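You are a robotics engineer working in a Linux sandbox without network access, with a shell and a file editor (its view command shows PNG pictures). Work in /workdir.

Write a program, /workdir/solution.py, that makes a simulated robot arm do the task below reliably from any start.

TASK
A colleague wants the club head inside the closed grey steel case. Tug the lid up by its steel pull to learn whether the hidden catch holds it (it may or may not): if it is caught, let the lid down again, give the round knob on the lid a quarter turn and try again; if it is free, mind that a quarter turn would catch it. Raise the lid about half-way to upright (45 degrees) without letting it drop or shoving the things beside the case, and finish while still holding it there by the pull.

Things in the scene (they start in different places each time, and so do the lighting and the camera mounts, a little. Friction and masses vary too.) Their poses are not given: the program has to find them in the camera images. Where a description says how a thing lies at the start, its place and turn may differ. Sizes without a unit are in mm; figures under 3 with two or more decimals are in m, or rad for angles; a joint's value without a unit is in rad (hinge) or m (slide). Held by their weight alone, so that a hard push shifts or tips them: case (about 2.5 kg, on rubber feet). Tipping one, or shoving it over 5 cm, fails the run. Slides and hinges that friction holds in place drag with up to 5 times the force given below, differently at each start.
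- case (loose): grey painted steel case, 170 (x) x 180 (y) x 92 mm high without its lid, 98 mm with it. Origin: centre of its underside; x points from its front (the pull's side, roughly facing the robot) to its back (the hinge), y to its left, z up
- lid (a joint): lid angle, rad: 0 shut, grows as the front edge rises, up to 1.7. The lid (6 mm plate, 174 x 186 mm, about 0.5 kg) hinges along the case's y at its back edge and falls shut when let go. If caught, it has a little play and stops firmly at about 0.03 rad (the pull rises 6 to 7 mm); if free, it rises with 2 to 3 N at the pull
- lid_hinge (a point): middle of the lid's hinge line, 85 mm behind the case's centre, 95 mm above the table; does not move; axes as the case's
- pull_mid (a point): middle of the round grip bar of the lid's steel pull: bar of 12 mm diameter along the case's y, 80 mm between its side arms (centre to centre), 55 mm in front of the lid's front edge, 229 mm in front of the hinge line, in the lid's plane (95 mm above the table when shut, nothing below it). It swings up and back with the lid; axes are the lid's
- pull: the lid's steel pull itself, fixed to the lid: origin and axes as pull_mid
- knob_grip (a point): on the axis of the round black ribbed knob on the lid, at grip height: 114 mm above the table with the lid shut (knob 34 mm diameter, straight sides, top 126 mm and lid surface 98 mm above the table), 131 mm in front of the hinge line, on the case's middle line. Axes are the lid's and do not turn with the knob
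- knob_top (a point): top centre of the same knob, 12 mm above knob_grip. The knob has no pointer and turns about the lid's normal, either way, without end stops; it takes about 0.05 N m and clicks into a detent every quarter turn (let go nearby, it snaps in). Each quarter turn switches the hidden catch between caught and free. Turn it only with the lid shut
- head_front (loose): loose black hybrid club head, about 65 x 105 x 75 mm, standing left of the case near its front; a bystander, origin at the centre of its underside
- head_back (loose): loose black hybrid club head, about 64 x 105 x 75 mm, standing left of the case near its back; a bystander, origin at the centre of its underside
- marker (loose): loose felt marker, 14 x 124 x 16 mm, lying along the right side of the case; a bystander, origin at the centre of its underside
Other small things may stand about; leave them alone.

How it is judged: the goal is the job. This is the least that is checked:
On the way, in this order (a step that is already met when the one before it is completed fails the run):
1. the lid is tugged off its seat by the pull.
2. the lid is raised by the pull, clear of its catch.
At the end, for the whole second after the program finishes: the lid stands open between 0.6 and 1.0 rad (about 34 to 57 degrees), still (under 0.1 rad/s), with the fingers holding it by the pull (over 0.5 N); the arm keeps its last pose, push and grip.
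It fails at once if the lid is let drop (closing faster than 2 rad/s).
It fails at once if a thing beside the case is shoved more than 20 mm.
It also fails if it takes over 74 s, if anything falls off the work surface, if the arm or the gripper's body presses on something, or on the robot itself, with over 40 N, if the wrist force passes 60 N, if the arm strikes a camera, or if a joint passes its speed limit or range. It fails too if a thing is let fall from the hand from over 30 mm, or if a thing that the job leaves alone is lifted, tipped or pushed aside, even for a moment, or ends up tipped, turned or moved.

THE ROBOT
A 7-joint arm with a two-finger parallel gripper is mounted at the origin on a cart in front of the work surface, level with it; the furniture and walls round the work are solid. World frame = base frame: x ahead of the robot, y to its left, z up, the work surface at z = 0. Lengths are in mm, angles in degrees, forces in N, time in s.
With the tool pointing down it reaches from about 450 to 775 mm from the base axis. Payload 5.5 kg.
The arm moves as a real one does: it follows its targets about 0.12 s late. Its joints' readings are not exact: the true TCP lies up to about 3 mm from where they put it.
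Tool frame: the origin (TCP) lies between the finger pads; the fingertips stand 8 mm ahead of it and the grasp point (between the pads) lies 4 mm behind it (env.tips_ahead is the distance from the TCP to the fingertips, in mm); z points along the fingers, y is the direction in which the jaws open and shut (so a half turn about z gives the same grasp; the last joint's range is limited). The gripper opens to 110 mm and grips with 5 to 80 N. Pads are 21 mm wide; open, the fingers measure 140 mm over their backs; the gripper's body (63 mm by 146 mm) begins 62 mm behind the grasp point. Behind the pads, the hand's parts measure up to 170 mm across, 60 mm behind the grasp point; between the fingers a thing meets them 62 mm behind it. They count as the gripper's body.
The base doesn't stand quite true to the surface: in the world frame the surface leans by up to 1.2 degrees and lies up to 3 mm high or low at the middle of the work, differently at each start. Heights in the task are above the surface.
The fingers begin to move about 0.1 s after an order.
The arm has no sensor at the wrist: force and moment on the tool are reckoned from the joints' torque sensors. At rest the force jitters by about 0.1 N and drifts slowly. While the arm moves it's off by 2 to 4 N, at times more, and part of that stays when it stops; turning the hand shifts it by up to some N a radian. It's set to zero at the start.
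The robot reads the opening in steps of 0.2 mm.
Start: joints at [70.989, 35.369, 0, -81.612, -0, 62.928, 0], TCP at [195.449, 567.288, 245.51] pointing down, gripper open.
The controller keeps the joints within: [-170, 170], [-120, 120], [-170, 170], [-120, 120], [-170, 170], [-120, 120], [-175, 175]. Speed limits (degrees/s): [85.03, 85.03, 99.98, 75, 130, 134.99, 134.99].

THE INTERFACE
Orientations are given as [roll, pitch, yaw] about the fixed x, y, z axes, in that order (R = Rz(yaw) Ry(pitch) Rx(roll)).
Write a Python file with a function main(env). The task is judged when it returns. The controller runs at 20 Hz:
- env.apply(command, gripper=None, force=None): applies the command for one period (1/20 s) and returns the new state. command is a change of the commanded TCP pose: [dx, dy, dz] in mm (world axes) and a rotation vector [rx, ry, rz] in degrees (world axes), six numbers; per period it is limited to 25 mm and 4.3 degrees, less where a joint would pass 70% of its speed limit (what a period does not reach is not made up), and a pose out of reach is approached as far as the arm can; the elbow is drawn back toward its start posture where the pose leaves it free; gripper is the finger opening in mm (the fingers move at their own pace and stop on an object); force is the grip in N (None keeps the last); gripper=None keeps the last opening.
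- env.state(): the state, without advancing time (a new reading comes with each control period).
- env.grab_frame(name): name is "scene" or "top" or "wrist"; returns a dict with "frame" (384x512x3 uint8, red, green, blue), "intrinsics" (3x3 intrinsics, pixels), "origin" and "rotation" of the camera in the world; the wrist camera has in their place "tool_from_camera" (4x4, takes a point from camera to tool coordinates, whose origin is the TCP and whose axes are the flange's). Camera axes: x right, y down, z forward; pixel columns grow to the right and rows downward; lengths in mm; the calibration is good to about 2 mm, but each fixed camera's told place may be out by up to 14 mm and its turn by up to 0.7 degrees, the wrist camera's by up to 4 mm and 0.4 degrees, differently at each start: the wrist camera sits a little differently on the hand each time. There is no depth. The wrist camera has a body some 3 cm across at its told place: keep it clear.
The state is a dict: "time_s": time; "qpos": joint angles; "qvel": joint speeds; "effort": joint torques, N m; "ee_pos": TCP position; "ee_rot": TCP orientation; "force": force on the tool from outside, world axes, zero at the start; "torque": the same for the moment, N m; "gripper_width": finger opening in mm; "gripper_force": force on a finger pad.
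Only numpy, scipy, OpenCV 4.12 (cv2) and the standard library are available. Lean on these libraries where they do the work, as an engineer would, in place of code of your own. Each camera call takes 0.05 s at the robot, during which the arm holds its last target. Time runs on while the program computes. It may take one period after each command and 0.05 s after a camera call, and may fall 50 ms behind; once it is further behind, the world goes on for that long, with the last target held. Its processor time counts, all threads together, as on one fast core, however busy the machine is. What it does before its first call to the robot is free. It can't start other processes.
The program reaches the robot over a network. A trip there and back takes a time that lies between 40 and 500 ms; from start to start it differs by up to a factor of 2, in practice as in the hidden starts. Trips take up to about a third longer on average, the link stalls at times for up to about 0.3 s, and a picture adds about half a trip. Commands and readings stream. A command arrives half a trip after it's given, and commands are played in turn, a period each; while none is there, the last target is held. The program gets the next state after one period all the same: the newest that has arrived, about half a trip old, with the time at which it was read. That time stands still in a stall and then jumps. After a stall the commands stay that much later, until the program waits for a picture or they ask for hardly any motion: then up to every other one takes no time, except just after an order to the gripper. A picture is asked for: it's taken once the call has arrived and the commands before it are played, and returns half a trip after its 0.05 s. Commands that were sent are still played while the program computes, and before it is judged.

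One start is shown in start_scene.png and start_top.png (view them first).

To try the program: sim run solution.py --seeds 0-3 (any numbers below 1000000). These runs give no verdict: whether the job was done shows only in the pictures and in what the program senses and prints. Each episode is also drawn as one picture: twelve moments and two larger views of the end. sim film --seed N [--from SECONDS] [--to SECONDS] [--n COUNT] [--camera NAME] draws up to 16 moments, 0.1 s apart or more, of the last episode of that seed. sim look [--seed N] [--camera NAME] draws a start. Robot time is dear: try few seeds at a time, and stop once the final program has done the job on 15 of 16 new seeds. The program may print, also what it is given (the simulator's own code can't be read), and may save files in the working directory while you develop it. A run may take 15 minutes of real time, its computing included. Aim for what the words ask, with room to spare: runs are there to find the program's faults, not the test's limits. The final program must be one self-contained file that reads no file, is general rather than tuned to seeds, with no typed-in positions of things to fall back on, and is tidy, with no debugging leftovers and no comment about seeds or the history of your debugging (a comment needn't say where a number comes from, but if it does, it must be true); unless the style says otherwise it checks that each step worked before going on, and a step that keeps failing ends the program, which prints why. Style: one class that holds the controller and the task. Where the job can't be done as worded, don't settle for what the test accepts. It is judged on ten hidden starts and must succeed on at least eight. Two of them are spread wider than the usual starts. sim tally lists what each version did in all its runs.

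View /workdir/start_scene.png

View /workdir/start_top.png

```bash
cd /workdir; ls -la; sim --help; sim run --help; sim look --help; sim film --help; nproc; python3 -V
```

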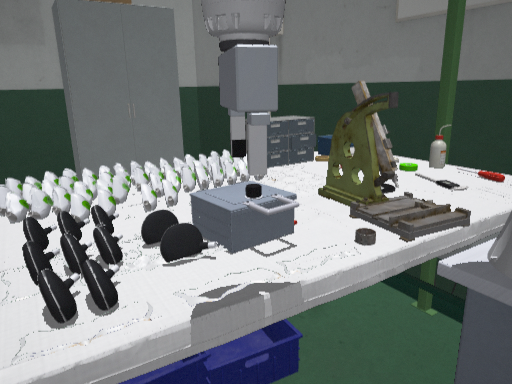

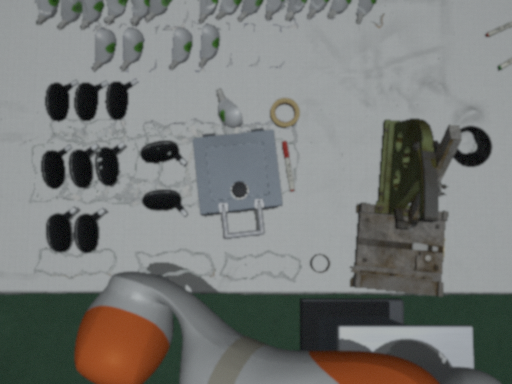

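```text
total 556
drwxr-xr-x  3 agent agent   4096 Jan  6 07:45 .
drwxr-xr-x 23 root  root    4096 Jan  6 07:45 ..
drwxr-xr-x  2 agent agent   4096 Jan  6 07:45 pics
-rw-r--r--  1 agent agent 295811 Jan  1  1970 start_scene.png
-rw-r--r--  1 agent agent 257453 Jan  1  1970 start_top.png
usage: sim [-h] {run,look,film,tally} ...

positional arguments:
  {run,look,film,tally}

options:
  -h, --help            show this help message and exit
usage: sim run [-h] [--seeds SEEDS] [--film] program

positional arguments:
  program

options:
  -h, --help     show this help message and exit
  --seeds SEEDS
  --film
usage: sim look [-h] [--seed SEED] [--camera CAMERA]

options:
  -h, --help       show this help message and exit
  --seed SEED
  --camera CAMERA
usage: sim film [-h] [--seed SEED] [--from START] [--to STOP] [--n N]
                [--camera CAMERA]

options:
  -h, --help       show this help message and exit
  --seed SEED
  --from START
  --to STOP
  --n N
  --camera CAMERA
4
Python 3.13.15
```

```bash
cd /workdir; for s in 1 2 3; do sim look --seed $s; done; sim look --seed 1 --camera wrist; ls -la pics; sim tally; python3 -c "import matplotlib, PIL"
```

```text
picture: /workdir/pics/look_1.png
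picture: /workdir/pics/look_2.png
picture: /workdir/pics/look_3.png
picture: /workdir/pics/look_4.png
total 1108
drwxr-xr-x 2 agent agent   4096 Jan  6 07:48 .
drwxr-xr-x 3 agent agent   4096 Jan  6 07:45 ..
-rw-r--r-- 1 agent agent 292435 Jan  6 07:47 look_1.png
-rw-r--r-- 1 agent agent 299656 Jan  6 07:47 look_2.png
-rw-r--r-- 1 agent agent 295390 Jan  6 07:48 look_3.png
-rw-r--r-- 1 agent agent 228639 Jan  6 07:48 look_4.png
no runs yet
Traceback (most recent call last):
  File "<string>", line 1, in <module>
    import matplotlib, PIL
ModuleNotFoundError: No module named 'matplotlib'
```

View /workdir/pics/look_1.png

View /workdir/pics/look_2.png

View /workdir/pics/look_3.png

View /workdir/pics/look_4.png

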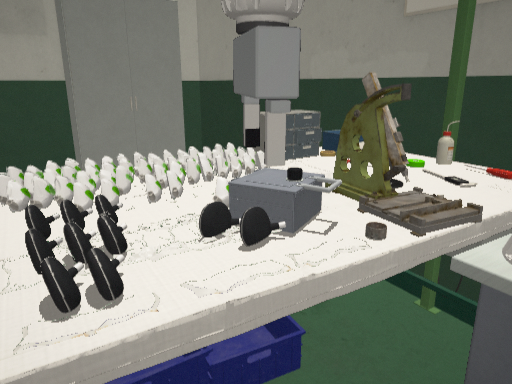

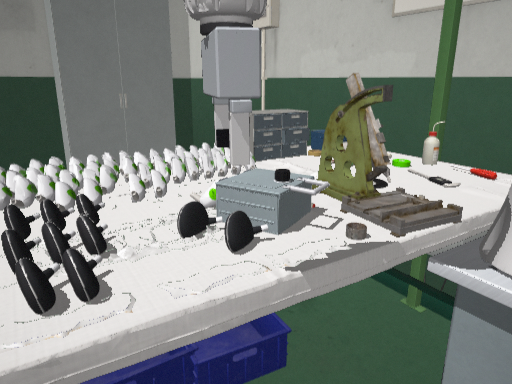

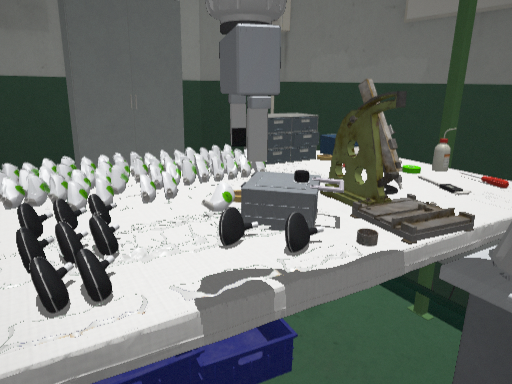

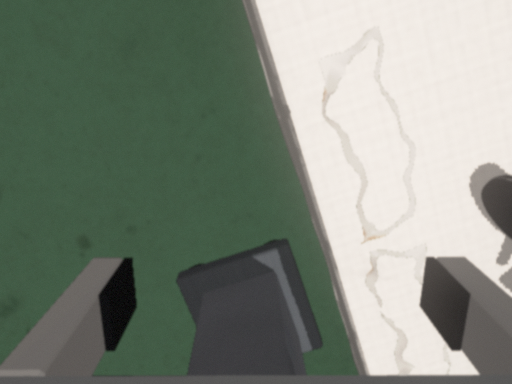

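```bash
cd /workdir; mkdir -p data; cat > probe.py <<'E'
import numpy as np, pickle, time, os
def main(env):
    np.set_printoptions(precision=3, suppress=True)
    s=env.state(); print(s); print(env.tips_ahead, [a for a in dir(env) if not a.startswith('_')])
    d={}
    for n in ("top","scene","wrist"):
        f=env.grab_frame(n); d[n]=f
        print(n,{k:v for k,v in f.items() if k!='frame'}, env.state()['time_s'])
    d['state']=s
    k=len(os.listdir('/workdir/data'))
    pickle.dump(d,open(f'/workdir/data/p{k}.pkl','wb'))
E
sim run probe.py --seeds 0-1; ls data
```

```text
seed 0: ran (1.78 s)
  peaks (forces smoothed over 0.04 s; joint_speed as a share of its limit): {'wrist_N': 0.04, 'joint_speed': 0.0}
  printed:
    {'time_s': 0.0, 'qpos': array([ 70.989,  35.369,   0.001, -81.612,  -0.   ,  62.927,   0.001]), 'qvel': array([-0.035, -0.034, -0.028, -0.029,  0.025,  0.018,  0.008]), 'effort': array([ -0.283, -60.573,  -0.638,  24.508,  -0.65 ,   0.05 ,   0.023]), 'ee_pos': array([195.449, 567.293, 245.513]), 'ee_rot': array([ 180.   ,    0.092, -109.011]), 'force': array([0., 0., 0.]), 'torque': array([-0.003, -0.002, -0.004]), 'gripper_force': 0.0, 'gripper_width': 110.594}
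    8.0 ['Unreachable', 'apply', 'grab_frame', 'state', 'tips_ahead']
    top {'intrinsics': array([[589.822,   0.   , 253.195],
           [  0.   , 589.822, 191.8  ],
           [  0.   ,   0.   ,   1.   ]]), 'origin': array([ 336.591,  384.213, 1414.194]), 'rotation': array([-174.491,    0.57 ,  -90.173])} 0.1083
    scene {'intrinsics': array([[380.093,   0.   , 259.551],
           [  0.   , 380.093, 189.162],
           [  0.   ,   0.   ,   1.   ]]), 'origin': array([-240.461,  799.108,  328.249]), 'rotation': array([-106.067,    2.196, -124.192])} 0.2583
    wrist {'intrinsics': array([[400.592,   0.   , 253.425],
           [  0.   , 400.592, 194.954],
           [  0.   ,   0.   ,   1.   ]]), 'tool_from_camera': array([[   0.   ,    0.956,    0.293,  -75.278],
           [  -1.   ,    0.   ,   -0.   ,   11.663],
           [  -0.001,   -0.293,    0.956, -130.949],
           [   0.   ,    0.   ,    0.   ,    1.   ]])} 0.45
seed 1: ran (1.81 s)
  peaks (forces smoothed over 0.04 s; joint_speed as a share of its limit): {'wrist_N': 0.02, 'joint_speed': 0.0}
  printed:
    {'time_s': 0.0, 'qpos': array([ 70.99 ,  35.369,   0.   , -81.612,   0.   ,  62.928,  -0.   ]), 'qvel': array([-0.045, -0.013,  0.044,  0.017,  0.007,  0.102,  0.018]), 'effort': array([ -0.966, -59.973,  -0.949,  24.805,  -0.668,   0.002,   0.023]), 'ee_pos': array([195.447, 567.285, 245.507]), 'ee_rot': array([ 180.   ,    0.091, -109.01 ]), 'force': array([0., 0., 0.]), 'torque': array([ 0.004, -0.01 ,  0.003]), 'gripper_force': 0.0, 'gripper_width': 110.594}
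    8.0 ['Unreachable', 'apply', 'grab_frame', 'state', 'tips_ahead']
    top {'intrinsics': array([[589.822,   0.   , 253.195],
           [  0.   , 589.822, 191.8  ],
           [  0.   ,   0.   ,   1.   ]]), 'origin': array([ 349.188,  393.819, 1402.237]), 'rotation': array([-176.786,   -0.079,  -91.087])} 0.125
    scene {'intrinsics': array([[380.093,   0.   , 259.551],
           [  0.   , 380.093, 189.162],
           [  0.   ,   0.   ,   1.   ]]), 'origin': array([-215.632,  823.806,  326.105]), 'rotation': array([-106.494,   -0.064, -121.831])} 0.3083
    wrist {'intrinsics': array([[400.592,   0.   , 253.425],
           [  0.   , 400.592, 194.954],
           [  0.   ,   0.   ,   1.   ]]), 'tool_from_camera': array([[   0.   ,    0.956,    0.293,  -75.277],
           [  -1.   ,    0.   ,   -0.   ,   11.657],
           [  -0.001,   -0.293,    0.956, -130.948],
           [   0.   ,    0.   ,    0.   ,    1.   ]])} 0.4583
2 run
p0.pkl
p1.pkl
```

```bash
cd /workdir; for s in 1 2 3 4 5 6 7 8 9 10 11 12; do sim look --seed $s --camera top; done; python3 -c "
import cv2,numpy as np
im=[cv2.imread(f'pics/look_{i}.png') for i in range(5,17)]
cv2.imwrite('m.png',np.vstack([np.hstack(im[i*3:i*3+3]) for i in range(4)]))"
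```

View /workdir/m.png

```text
picture: /workdir/pics/look_5.png
picture: /workdir/pics/look_6.png
picture: /workdir/pics/look_7.png
picture: /workdir/pics/look_8.png
picture: /workdir/pics/look_9.png
picture: /workdir/pics/look_10.png
picture: /workdir/pics/look_11.png
picture: /workdir/pics/look_12.png
picture: /workdir/pics/look_13.png
picture: /workdir/pics/look_14.png
picture: /workdir/pics/look_15.png
picture: /workdir/pics/look_16.png
```

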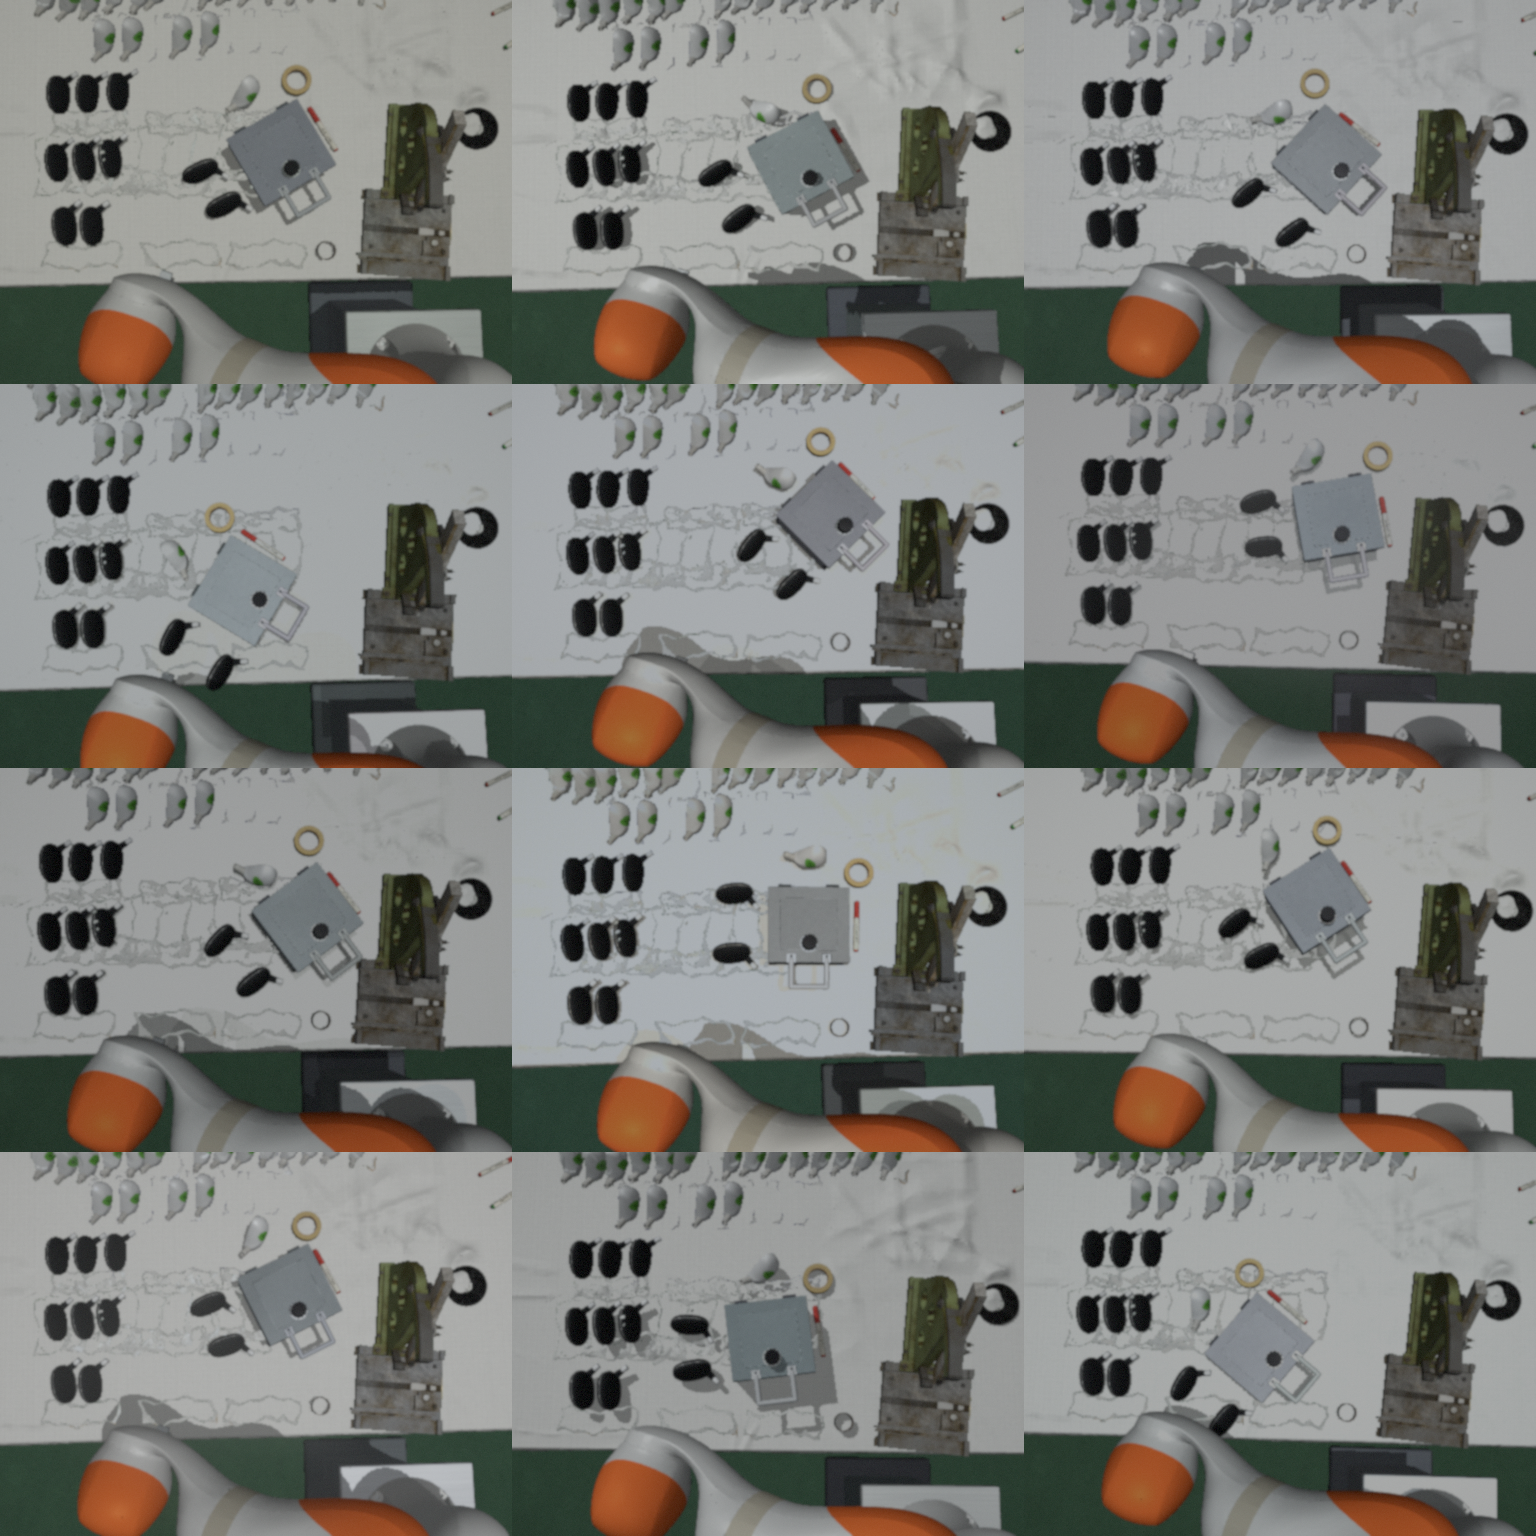

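```bash
cd /workdir; cat > top.py <<'E'
import numpy as np, cv2
from scipy.spatial.transform import Rotation as Rot
from scipy import ndimage
def rpy(a): return Rot.from_euler('xyz',a,degrees=True).as_matrix()
def rz(a): return Rot.from_euler('z',a).as_matrix()
def project(P,K,R,o):
    c=(P-o)@R
    return c[...,:2]/c[...,2:]*K[[0,1],[0,1]]+K[:2,2]
def sample(img,uv):
    uv=uv.astype(np.float32)
    out=cv2.remap(img,uv.reshape(-1,uv.shape[-2],2),None,cv2.INTER_LINEAR,borderMode=cv2.BORDER_REPLICATE)
    return out.reshape(uv.shape[:-1]+img.shape[2:])
def find_top(f):
    K,R,o=f['intrinsics'],rpy(f['rotation']),f['origin']
    img=f['frame'].astype(np.float32); g=img.mean(2)
    xs,ys=np.arange(250,850,2.),np.arange(50,750,2.)
    P=np.stack(np.broadcast_arrays(xs[:,None],ys[None],120.),-1)
    m=sample(g,project(P,K,R,o))
    disc=cv2.getStructuringElement(cv2.MORPH_ELLIPSE,(11,11)).astype(np.float32)
    core=cv2.filter2D(m,-1,disc/disc.sum())
    r=np.hypot(*np.mgrid[-16:17,-16:17]); ring=((r>12)&(r<15)).astype(np.uint8)
    rim=cv2.erode(cv2.blur(m,(3,3)),ring)
    sc=(rim-core)/(rim+core+10)
    pk=np.argwhere((sc==ndimage.maximum_filter(sc,15))&(sc>0.05))
    pk=sorted(pk,key=lambda p:-sc[tuple(p)])[:5]
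    t=np.linspace(-.9,.9,15); z=0*t
    pts=np.concatenate([np.c_[z-89,93*t],np.c_[z+85,93*t],np.c_[87*t-2,z+93],np.c_[87*t-2,z-93]])
    nrm=np.repeat([[-1,0],[1,0],[0,1],[0,-1]],15,0)
    res=[]
    yaws=np.radians(np.arange(-180,180,1.5))
    Rs=Rot.from_euler('z',yaws).as_matrix()
    for i,j in pk:
        w=np.clip(sc[i-5:i+6,j-5:j+6]-0.5*sc[i,j],0,None); ci,cj=ndimage.center_of_mass(w)
        k=np.array([xs[i]+2*(ci-5),ys[j]+2*(cj-5),0])
        def at(d):
            p=np.c_[pts+d*nrm+[46,0],np.full(len(pts),98.)]
            return sample(img,project(k+np.einsum('aij,nj->ani',Rs,p),K,R,o))
        e=np.minimum(np.linalg.norm(at(4)-at(-4),axis=-1),25).mean(1)-np.minimum(np.linalg.norm(at(-6)-at(-14),axis=-1),25).mean(1)
        b=e.argmax(); d=np.abs((yaws-yaws[b]+np.pi)%(2*np.pi)-np.pi)
        res.append((e[b],sc[i,j],k,yaws[b],e[d>.3].max()))
    return sorted(res,key=lambda r:-r[0])
if __name__=='__main__':
    import pickle,time
    f=pickle.load(open('data/p1.pkl','rb'))['top']
    for i in list(range(5,17))+[0]:
        f['frame']=cv2.imread(f'pics/look_{i}.png' if i else 'start_top.png')[...,::-1]
        t=time.time();r=find_top(f)
        print(i-4,round(time.time()-t,3),[(round(float(a),1),round(float(b),2),c[:2].round(),round(np.degrees(d)),round(float(e),1)) for a,b,c,d,e in r])
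E
python3 top.py
python3 -c "
import cv2,numpy as np,pickle
d=[pickle.load(open(f'data/p{i}.pkl','rb')) for i in (0,1)]
a=np.vstack([cv2.resize(x['wrist']['frame'][230:],None,fx=3,fy=3,interpolation=cv2.INTER_CUBIC) for x in d])
cv2.imwrite('m.png',a[...,::-1])
a=np.hstack([cv2.resize(d[1]['scene']['frame'][50:290,280:500],None,fx=4,fy=4,interpolation=cv2.INTER_CUBIC),cv2.resize(d[1]['top']['frame'][60:300,300:512],None,fx=4,fy=4,interpolation=cv2.INTER_CUBIC)])
cv2.imwrite('m2.png',a[...,::-1])"
```

View /workdir/m.png

View /workdir/m2.png

```text
1 0.07 [(19.9, 0.47, array([515., 314.]), 29, 4.9), (4.6, 0.16, array([816., 658.]), -123, 4.5), (4.1, 0.16, array([813., 721.]), -92, 3.4), (3.2, 0.13, array([821., 545.]), 159, 3.1), (0.0, 0.29, array([nan, nan]), -180, 0.0)]
2 0.061 [(15.3, 0.48, array([493., 295.]), 30, 4.0), (3.5, 0.15, array([587., 239.]), 60, 3.5), (3.5, 0.16, array([792., 706.]), -93, 3.0), (3.1, 0.15, array([797., 644.]), -147, 2.8), (2.8, 0.11, array([802., 535.]), 111, 2.7)]
3 0.061 [(19.3, 0.34, array([510., 254.]), 46, 4.9), (5.2, 0.19, array([623., 393.]), -126, 3.4), (4.0, 0.16, array([797., 697.]), -92, 4.0), (3.9, 0.16, array([801., 635.]), 57, 3.6), (0.0, 0.17, array([nan, nan]), -180, 0.0)]
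4 0.057 [(21.4, 0.52, array([411., 384.]), 58, 5.4), (5.1, 0.21, array([263., 458.]), -129, 3.7), (5.0, 0.14, array([766., 719.]), 80, 4.9), (4.5, 0.13, array([552., 408.]), 158, 3.8), (3.3, 0.13, array([771., 656.]), -123, 2.7)]
5 0.055 [(16.9, 0.41, array([575., 220.]), 44, 5.1), (5.1, 0.13, array([780., 701.]), 81, 4.8), (4.8, 0.11, array([846., 746.]), -180, 3.7), (4.6, 0.17, array([667., 373.]), -108, 3.6), (3.8, 0.11, array([784., 640.]), 58, 3.7)]
6 0.091 [(17.3, 0.33, array([555., 254.]), 9, 4.0), (5.6, 0.12, array([808., 695.]), -94, 3.9), (4.1, 0.11, array([809., 633.]), 56, 3.0), (4.0, 0.34, array([261., 741.]), 158, 2.9), (3.5, 0.09, array([810., 523.]), 105, 3.1)]
7 0.081 [(21.5, 0.44, array([526., 248.]), 36, 6.2), (4.7, 0.15, array([815., 671.]), -126, 3.8), (3.9, 0.16, array([812., 736.]), -102, 2.9), (3.0, 0.14, array([637., 389.]), -178, 2.7), (2.8, 0.12, array([819., 558.]), 159, 2.5)]
8 0.082 [(20.8, 0.44, array([502., 299.]), 0, 5.9), (5.7, 0.18, array([675., 297.]), 178, 5.4), (5.2, 0.15, array([778., 713.]), -94, 4.4), (3.3, 0.11, array([788., 541.]), 111, 2.9), (3.1, 0.13, array([782., 651.]), 58, 2.7)]
9 0.086 [(14.6, 0.39, array([561., 285.]), 32, 4.7), (4.1, 0.13, array([794., 676.]), 80, 3.9), (3.4, 0.1, array([664., 244.]), 70, 3.2), (3.1, 0.13, array([797., 615.]), -154, 3.1), (0.0, 0.19, array([nan, nan]), -180, 0.0)]
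10 0.08 [(14.8, 0.41, array([539., 297.]), 26, 4.6), (4.3, 0.16, array([789., 726.]), 80, 4.1), (4.3, 0.11, array([808., 493.]), 168, 3.5), (3.3, 0.14, array([793., 664.]), -128, 3.2), (3.3, 0.13, array([798., 555.]), -120, 3.1)]
11 0.082 [(15.9, 0.41, array([433., 382.]), 7, 6.0), (4.1, 0.17, array([779., 631.]), 56, 3.7), (3.5, 0.19, array([777., 694.]), -2, 3.3), (3.3, 0.16, array([780., 520.]), 164, 2.5), (2.8, 0.19, array([617., 389.]), 177, 2.3)]
12 0.082 [(20.0, 0.44, array([429., 406.]), 50, 5.7), (5.6, 0.12, array([568., 404.]), -129, 3.6), (5.2, 0.16, array([798., 694.]), -92, 4.8), (3.5, 0.13, array([798., 632.]), 54, 3.4), (0.0, 0.28, array([nan, nan]), -180, 0.0)]
-4 0.083 [(22.3, 0.37, array([469., 428.]), 6, 6.3), (4.0, 0.15, array([791., 719.]), -96, 3.8), (3.9, 0.1, array([633., 465.]), -141, 3.7), (3.1, 0.14, array([792., 656.]), -124, 3.1), (2.9, 0.11, array([793., 545.]), 58, 2.8)]
scipy/ndimage/_measurements.py:1550: RuntimeWarning: invalid value encountered in scalar divide
  results = [sum_labels(input * grids[dir].astype(float), labels, index) / normalizer
```

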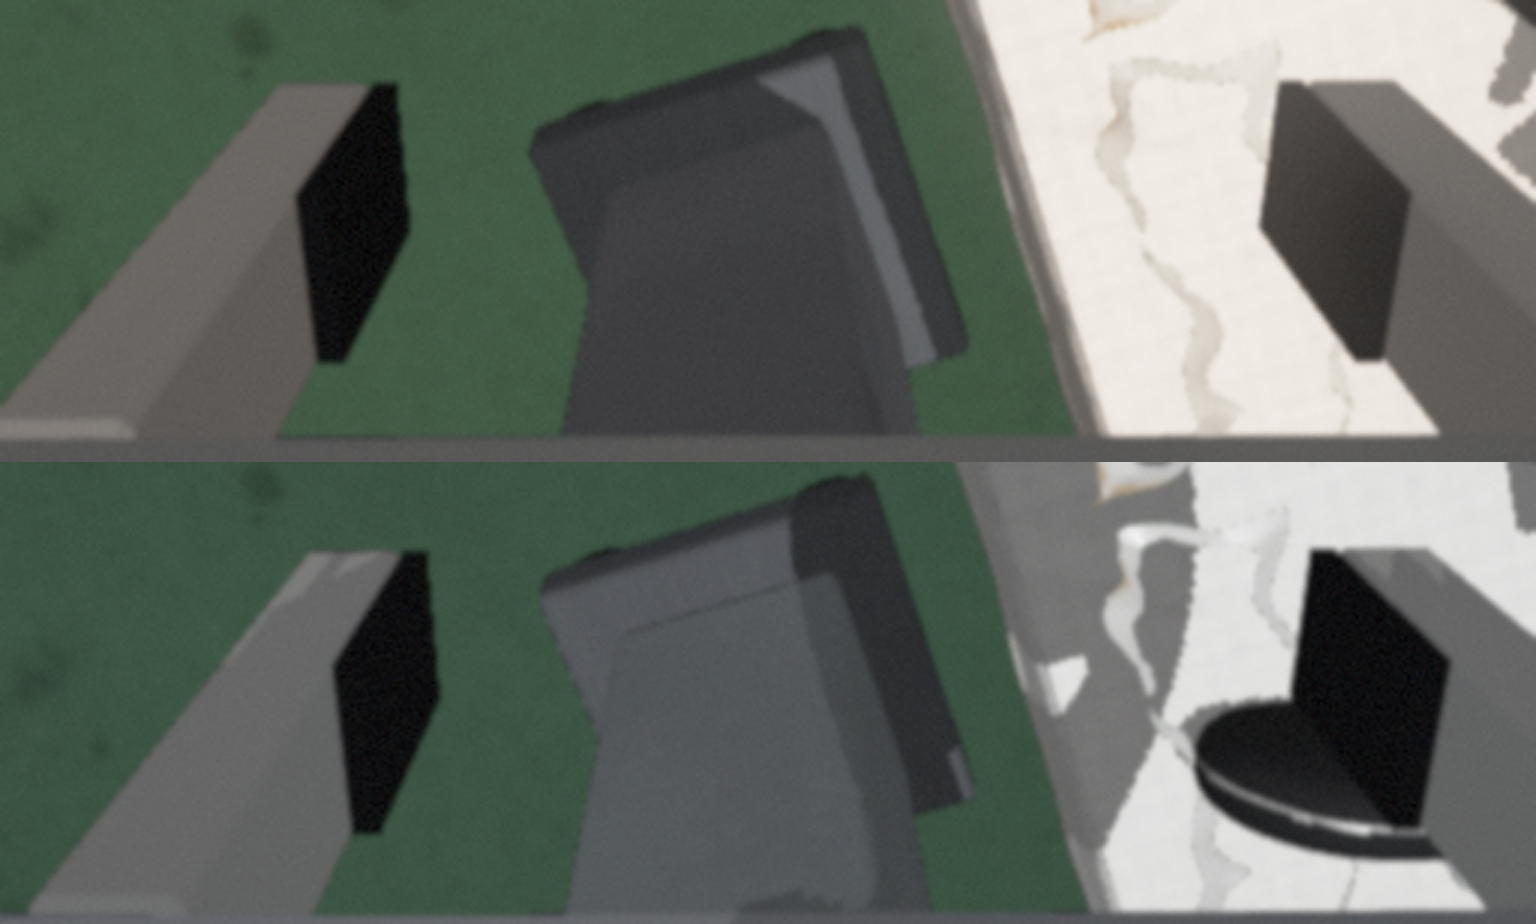

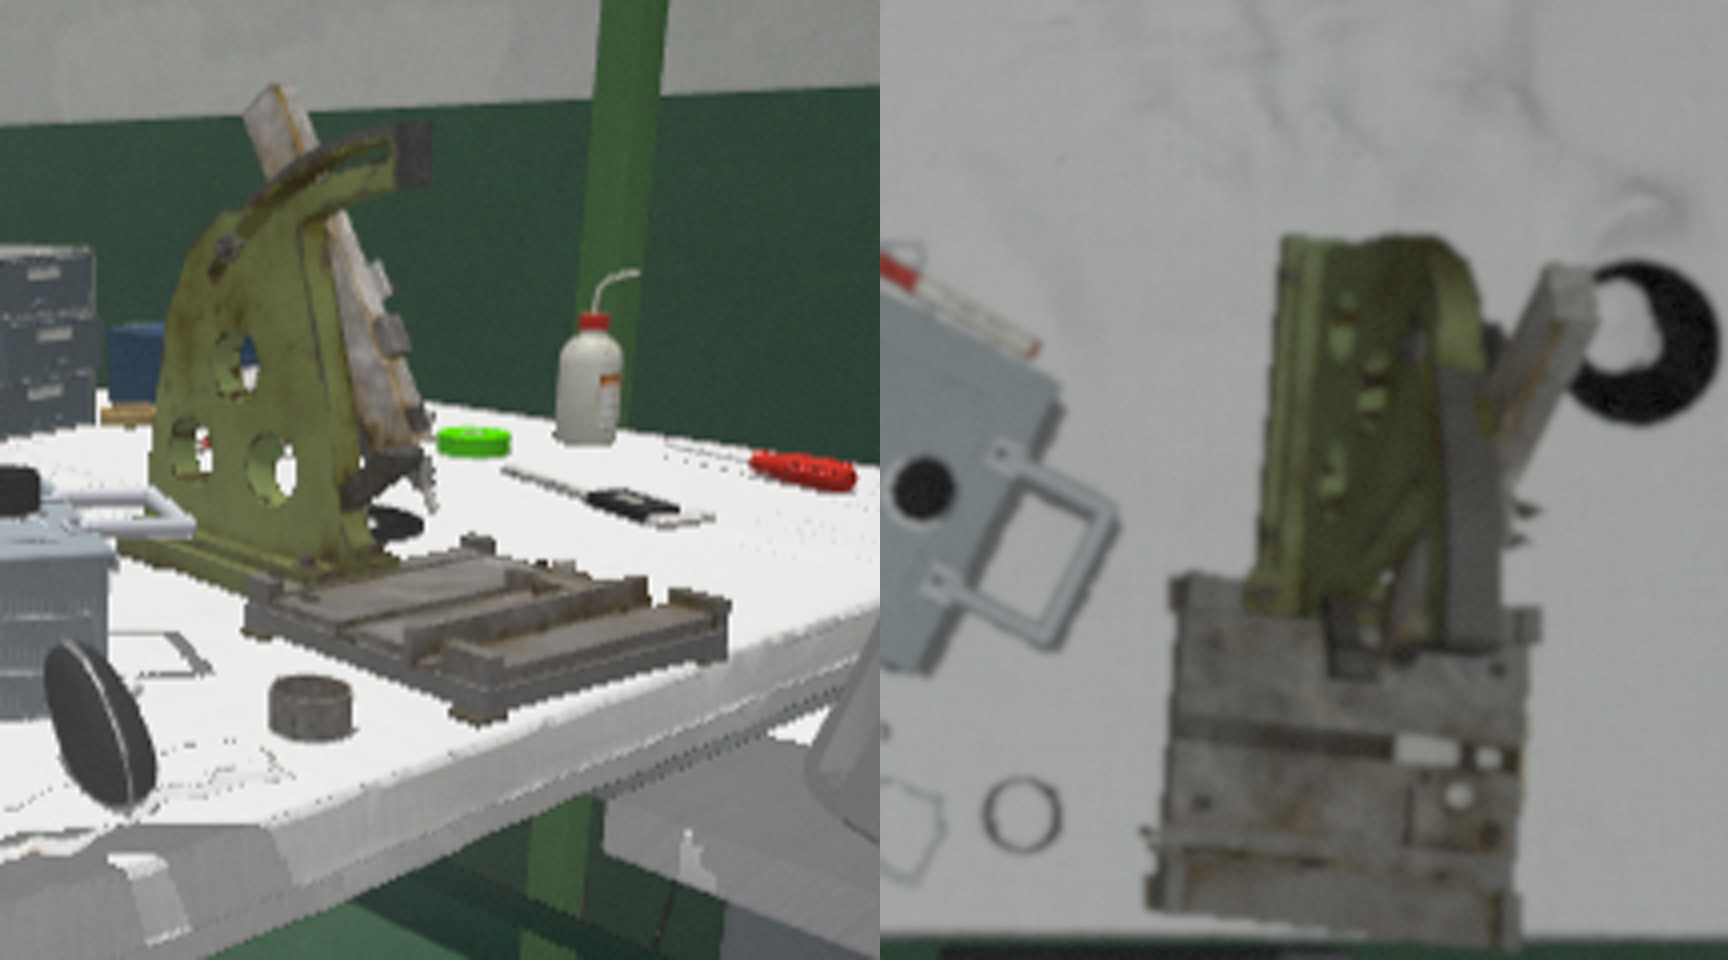

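```bash
cd /workdir; sed -n '1,/^if __name__/p' top.py | sed '$d' > probe2.py; cat >> probe2.py <<'E'
import pickle,os
def main(env):
    np.set_printoptions(precision=2, suppress=True)
    d={'views':[],'log':[]}
    s=env.state(); cp=s['ee_pos'].copy(); cR=rpy(s['ee_rot'])
    def step(c,**k):
        s=env.apply(c,**k); d['log'].append((cp.copy(),s)); return s
    def move(p,R,g=None):
        nonlocal cp,cR
        dp=p-cp; dr=Rot.from_matrix(R@cR.T).as_rotvec(degrees=True)
        n=int(20*max(.4,np.linalg.norm(dp)/140,np.linalg.norm(dr)/45))
        u=np.linspace(0,1,n+1); u=u*u*(3-2*u)
        for du in np.diff(u):
            cp=cp+dp*du; step(np.r_[dp,dr]*du,gripper=g)
        cR=R
        for i in range(10): s=step(np.zeros(6))
        f=env.grab_frame('wrist'); s=step(np.zeros(6))
        print(s['time_s'],s['ee_pos']-p,Rot.from_matrix(rpy(s['ee_rot'])@R.T).as_rotvec(degrees=True),s['force'],s['qpos'],s['gripper_width'])
        d['views'].append((f,s))
    d['top']=env.grab_frame('top')
    d['views'].append((env.grab_frame('wrist'),env.state()))
    _,_,k,yaw,_=find_top(d['top'])[0]; print(k,np.degrees(yaw)); d['coarse']=(k,yaw)
    C=rz(yaw); H=lambda a: rpy([180,0,np.degrees(yaw)-90+a])
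    move(k+C@[0,0,260],H(0))
    move(k+C@[-20,-30,190],H(0))
    move(k+C@[0,0,190],H(-90))
    move(k+C@[0,0,165],H(0),70)
    move(k+C@[-98,0,150],H(0),44)
    pickle.dump(d,open(f'/workdir/data/v{len(os.listdir("/workdir/data"))}.pkl','wb'))
E
sim run probe2.py --seeds 2-5; ls data
python3 -c "
import cv2,numpy as np,pickle,glob
a=np.hstack([np.vstack([v[0]['frame'] for v in pickle.load(open(p,'rb'))['views'][1:]]) for p in sorted(glob.glob('data/v*'))])
cv2.imwrite('m.png',a[...,::-1])"
```

View /workdir/m.png

```text
seed 2: ran (13.3 s)
  peaks (forces smoothed over 0.04 s; joint_speed as a share of its limit): {'wrist_N': 2.25, 'joint_speed': 0.49}
  printed:
    [476.59 281.31   0.  ] 27.0
    3.8583 [ 0.01 -0.   -0.  ] [ 0.  0. -0.] [1.27 0.25 0.91] [ 29.21  28.87   1.85 -89.88  -1.02  61.26 -85.68] 110.594
    5.1583 [ 0.01 -0.    0.  ] [-0. -0. -0.] [0.97 1.17 1.38] [ 26.8   31.8    0.88 -97.15  -0.6   51.05 -89.07] 110.594
    7.8417 [ 0.02 -0.01  0.01] [ 0. -0. -0.] [-2.65 -1.22 -0.1 ] [ 39.18  34.58 -12.   -93.24   8.49  53.07  -2.87] 110.594
    10.5833 [0.01 0.01 0.01] [ 0. -0. -0.] [ 0.46 -0.11 -0.67] [ 24.88  36.44   7.87 -94.03  -6.1   49.95 -81.83] 69.938
    11.95 [ 0.  0. -0.] [ 0.  0. -0.] [ 0.44  0.3  -0.03] [  26.41   28.13    6.01 -111.75   -4.37   40.34  -81.94] 44.044
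seed 3: ran (13.42 s, 0.06 s of it while the program computed)
  peaks (forces smoothed over 0.04 s; joint_speed as a share of its limit): {'wrist_N': 3.25, 'joint_speed': 0.48}
  printed:
    [484.04 233.65   0.  ] 46.5
    4.1333 [-0.  0. -0.] [ 0. -0.  0.] [-2.82 -0.01 -1.82] [  23.55   26.99    2.98  -92.85   -1.56   60.2  -109.52] 110.594
    5.3583 [ 0. -0.  0.] [ 0. -0.  0.] [-2.22  0.51 -1.  ] [  20.84   31.61    1.51  -97.48   -1.02   50.92 -113.73] 110.594
    8.05 [ 0.01 -0.02  0.  ] [-0. -0.  0.] [-0.12 -2.23 -2.02] [ 34.53  32.84 -11.89 -96.22   8.17  51.8  -27.08] 110.594
    10.675 [ 0.   -0.    0.01] [ 0. -0. -0.] [-1.84 -0.53 -0.9 ] [  19.88   34.79    7.98  -97.01   -6.06   48.62 -106.04] 69.938
    12.0667 [0.01 0.   0.  ] [ 0. -0.  0.] [-1.91  0.06 -1.82] [  16.29   27.33    6.12 -113.16   -4.39   39.73 -111.39] 44.044
seed 4: ran (12.67 s, 0.07 s of it while the program computed)
  peaks (forces smoothed over 0.04 s; joint_speed as a share of its limit): {'wrist_N': 2.29, 'joint_speed': 0.54}
  printed:
    [407.07 368.21   0.  ] 57.00000000000001
    3.125 [-0.   -0.01  0.  ] [-0.  0. -0.] [4.21 1.06 0.32] [  36.83   28.48    7.29  -90.74   -3.97   61.04 -101.84] 110.594
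    4.5583 [-0. -0. -0.] [-0.  0. -0.] [5.24 0.29 0.42] [  35.34   32.5     4.28  -96.06   -2.93   51.55 -106.23] 110.594
    7.2083 [ 0.01 -0.01 -0.  ] [-0.  0. -0.] [ 2.21 -0.1   0.66] [ 49.9   33.98 -10.71 -94.09   7.51  52.63 -20.6 ] 110.594
    9.8833 [-0.01 -0.   -0.  ] [-0.  0. -0.] [ 4.91 -1.07  1.48] [ 36.04  36.     8.41 -94.89  -6.48  49.59 -99.93] 69.938
    11.3 [ 0.   -0.01 -0.  ] [-0. -0. -0.] [4.8  0.48 0.08] [  33.62   28.08    6.55 -111.88   -4.76   40.3  -103.96] 44.044
seed 5: ran (14.54 s, 0.1 s of it while the program computed)
  peaks (forces smoothed over 0.04 s; joint_speed as a share of its limit): {'wrist_N': 2.53, 'joint_speed': 0.48}
  printed:
    [557.   199.45   0.  ] 42.0
    5.0 [0. 0. 0.] [-0. -0. -0.] [-0.75 -2.45  1.73] [  18.07   33.52    2.44  -82.4    -1.5    64.11 -111.24] 110.594
    6.25 [ 0.01 -0.01  0.  ] [-0. -0. -0.] [-0.31 -3.14  0.98] [  15.36   37.62    1.29  -86.99   -0.96   55.4  -115.07] 110.594
    9.0083 [ 0.01 -0.02  0.  ] [-0.  0. -0.] [ 3.05 -0.79 -0.05] [ 27.58  38.81 -11.73 -85.77   8.81  56.33 -28.52] 110.594
    11.75 [-0.    0.01  0.  ] [-0. -0. -0.] [-0.39 -2.99 -0.16] [  14.45   40.52    7.8   -86.57   -6.31   53.35 -107.83] 69.938
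    13.1833 [0.   0.01 0.  ] [-0. -0. -0.] [-1.27 -2.98  1.01] [  11.59   32.58    5.01 -103.73   -3.89   43.86 -113.38] 44.044
seed 2 drawn, picture: /workdir/pics/film_6_2.png
seed 3 drawn, picture: /workdir/pics/film_6_3.png
seed 4 drawn, picture: /workdir/pics/film_6_4.png
seed 5 drawn, picture: /workdir/pics/film_6_5.png
4 run
p0.pkl
p1.pkl
v2.pkl
v3.pkl
v4.pkl
v5.pkl
```

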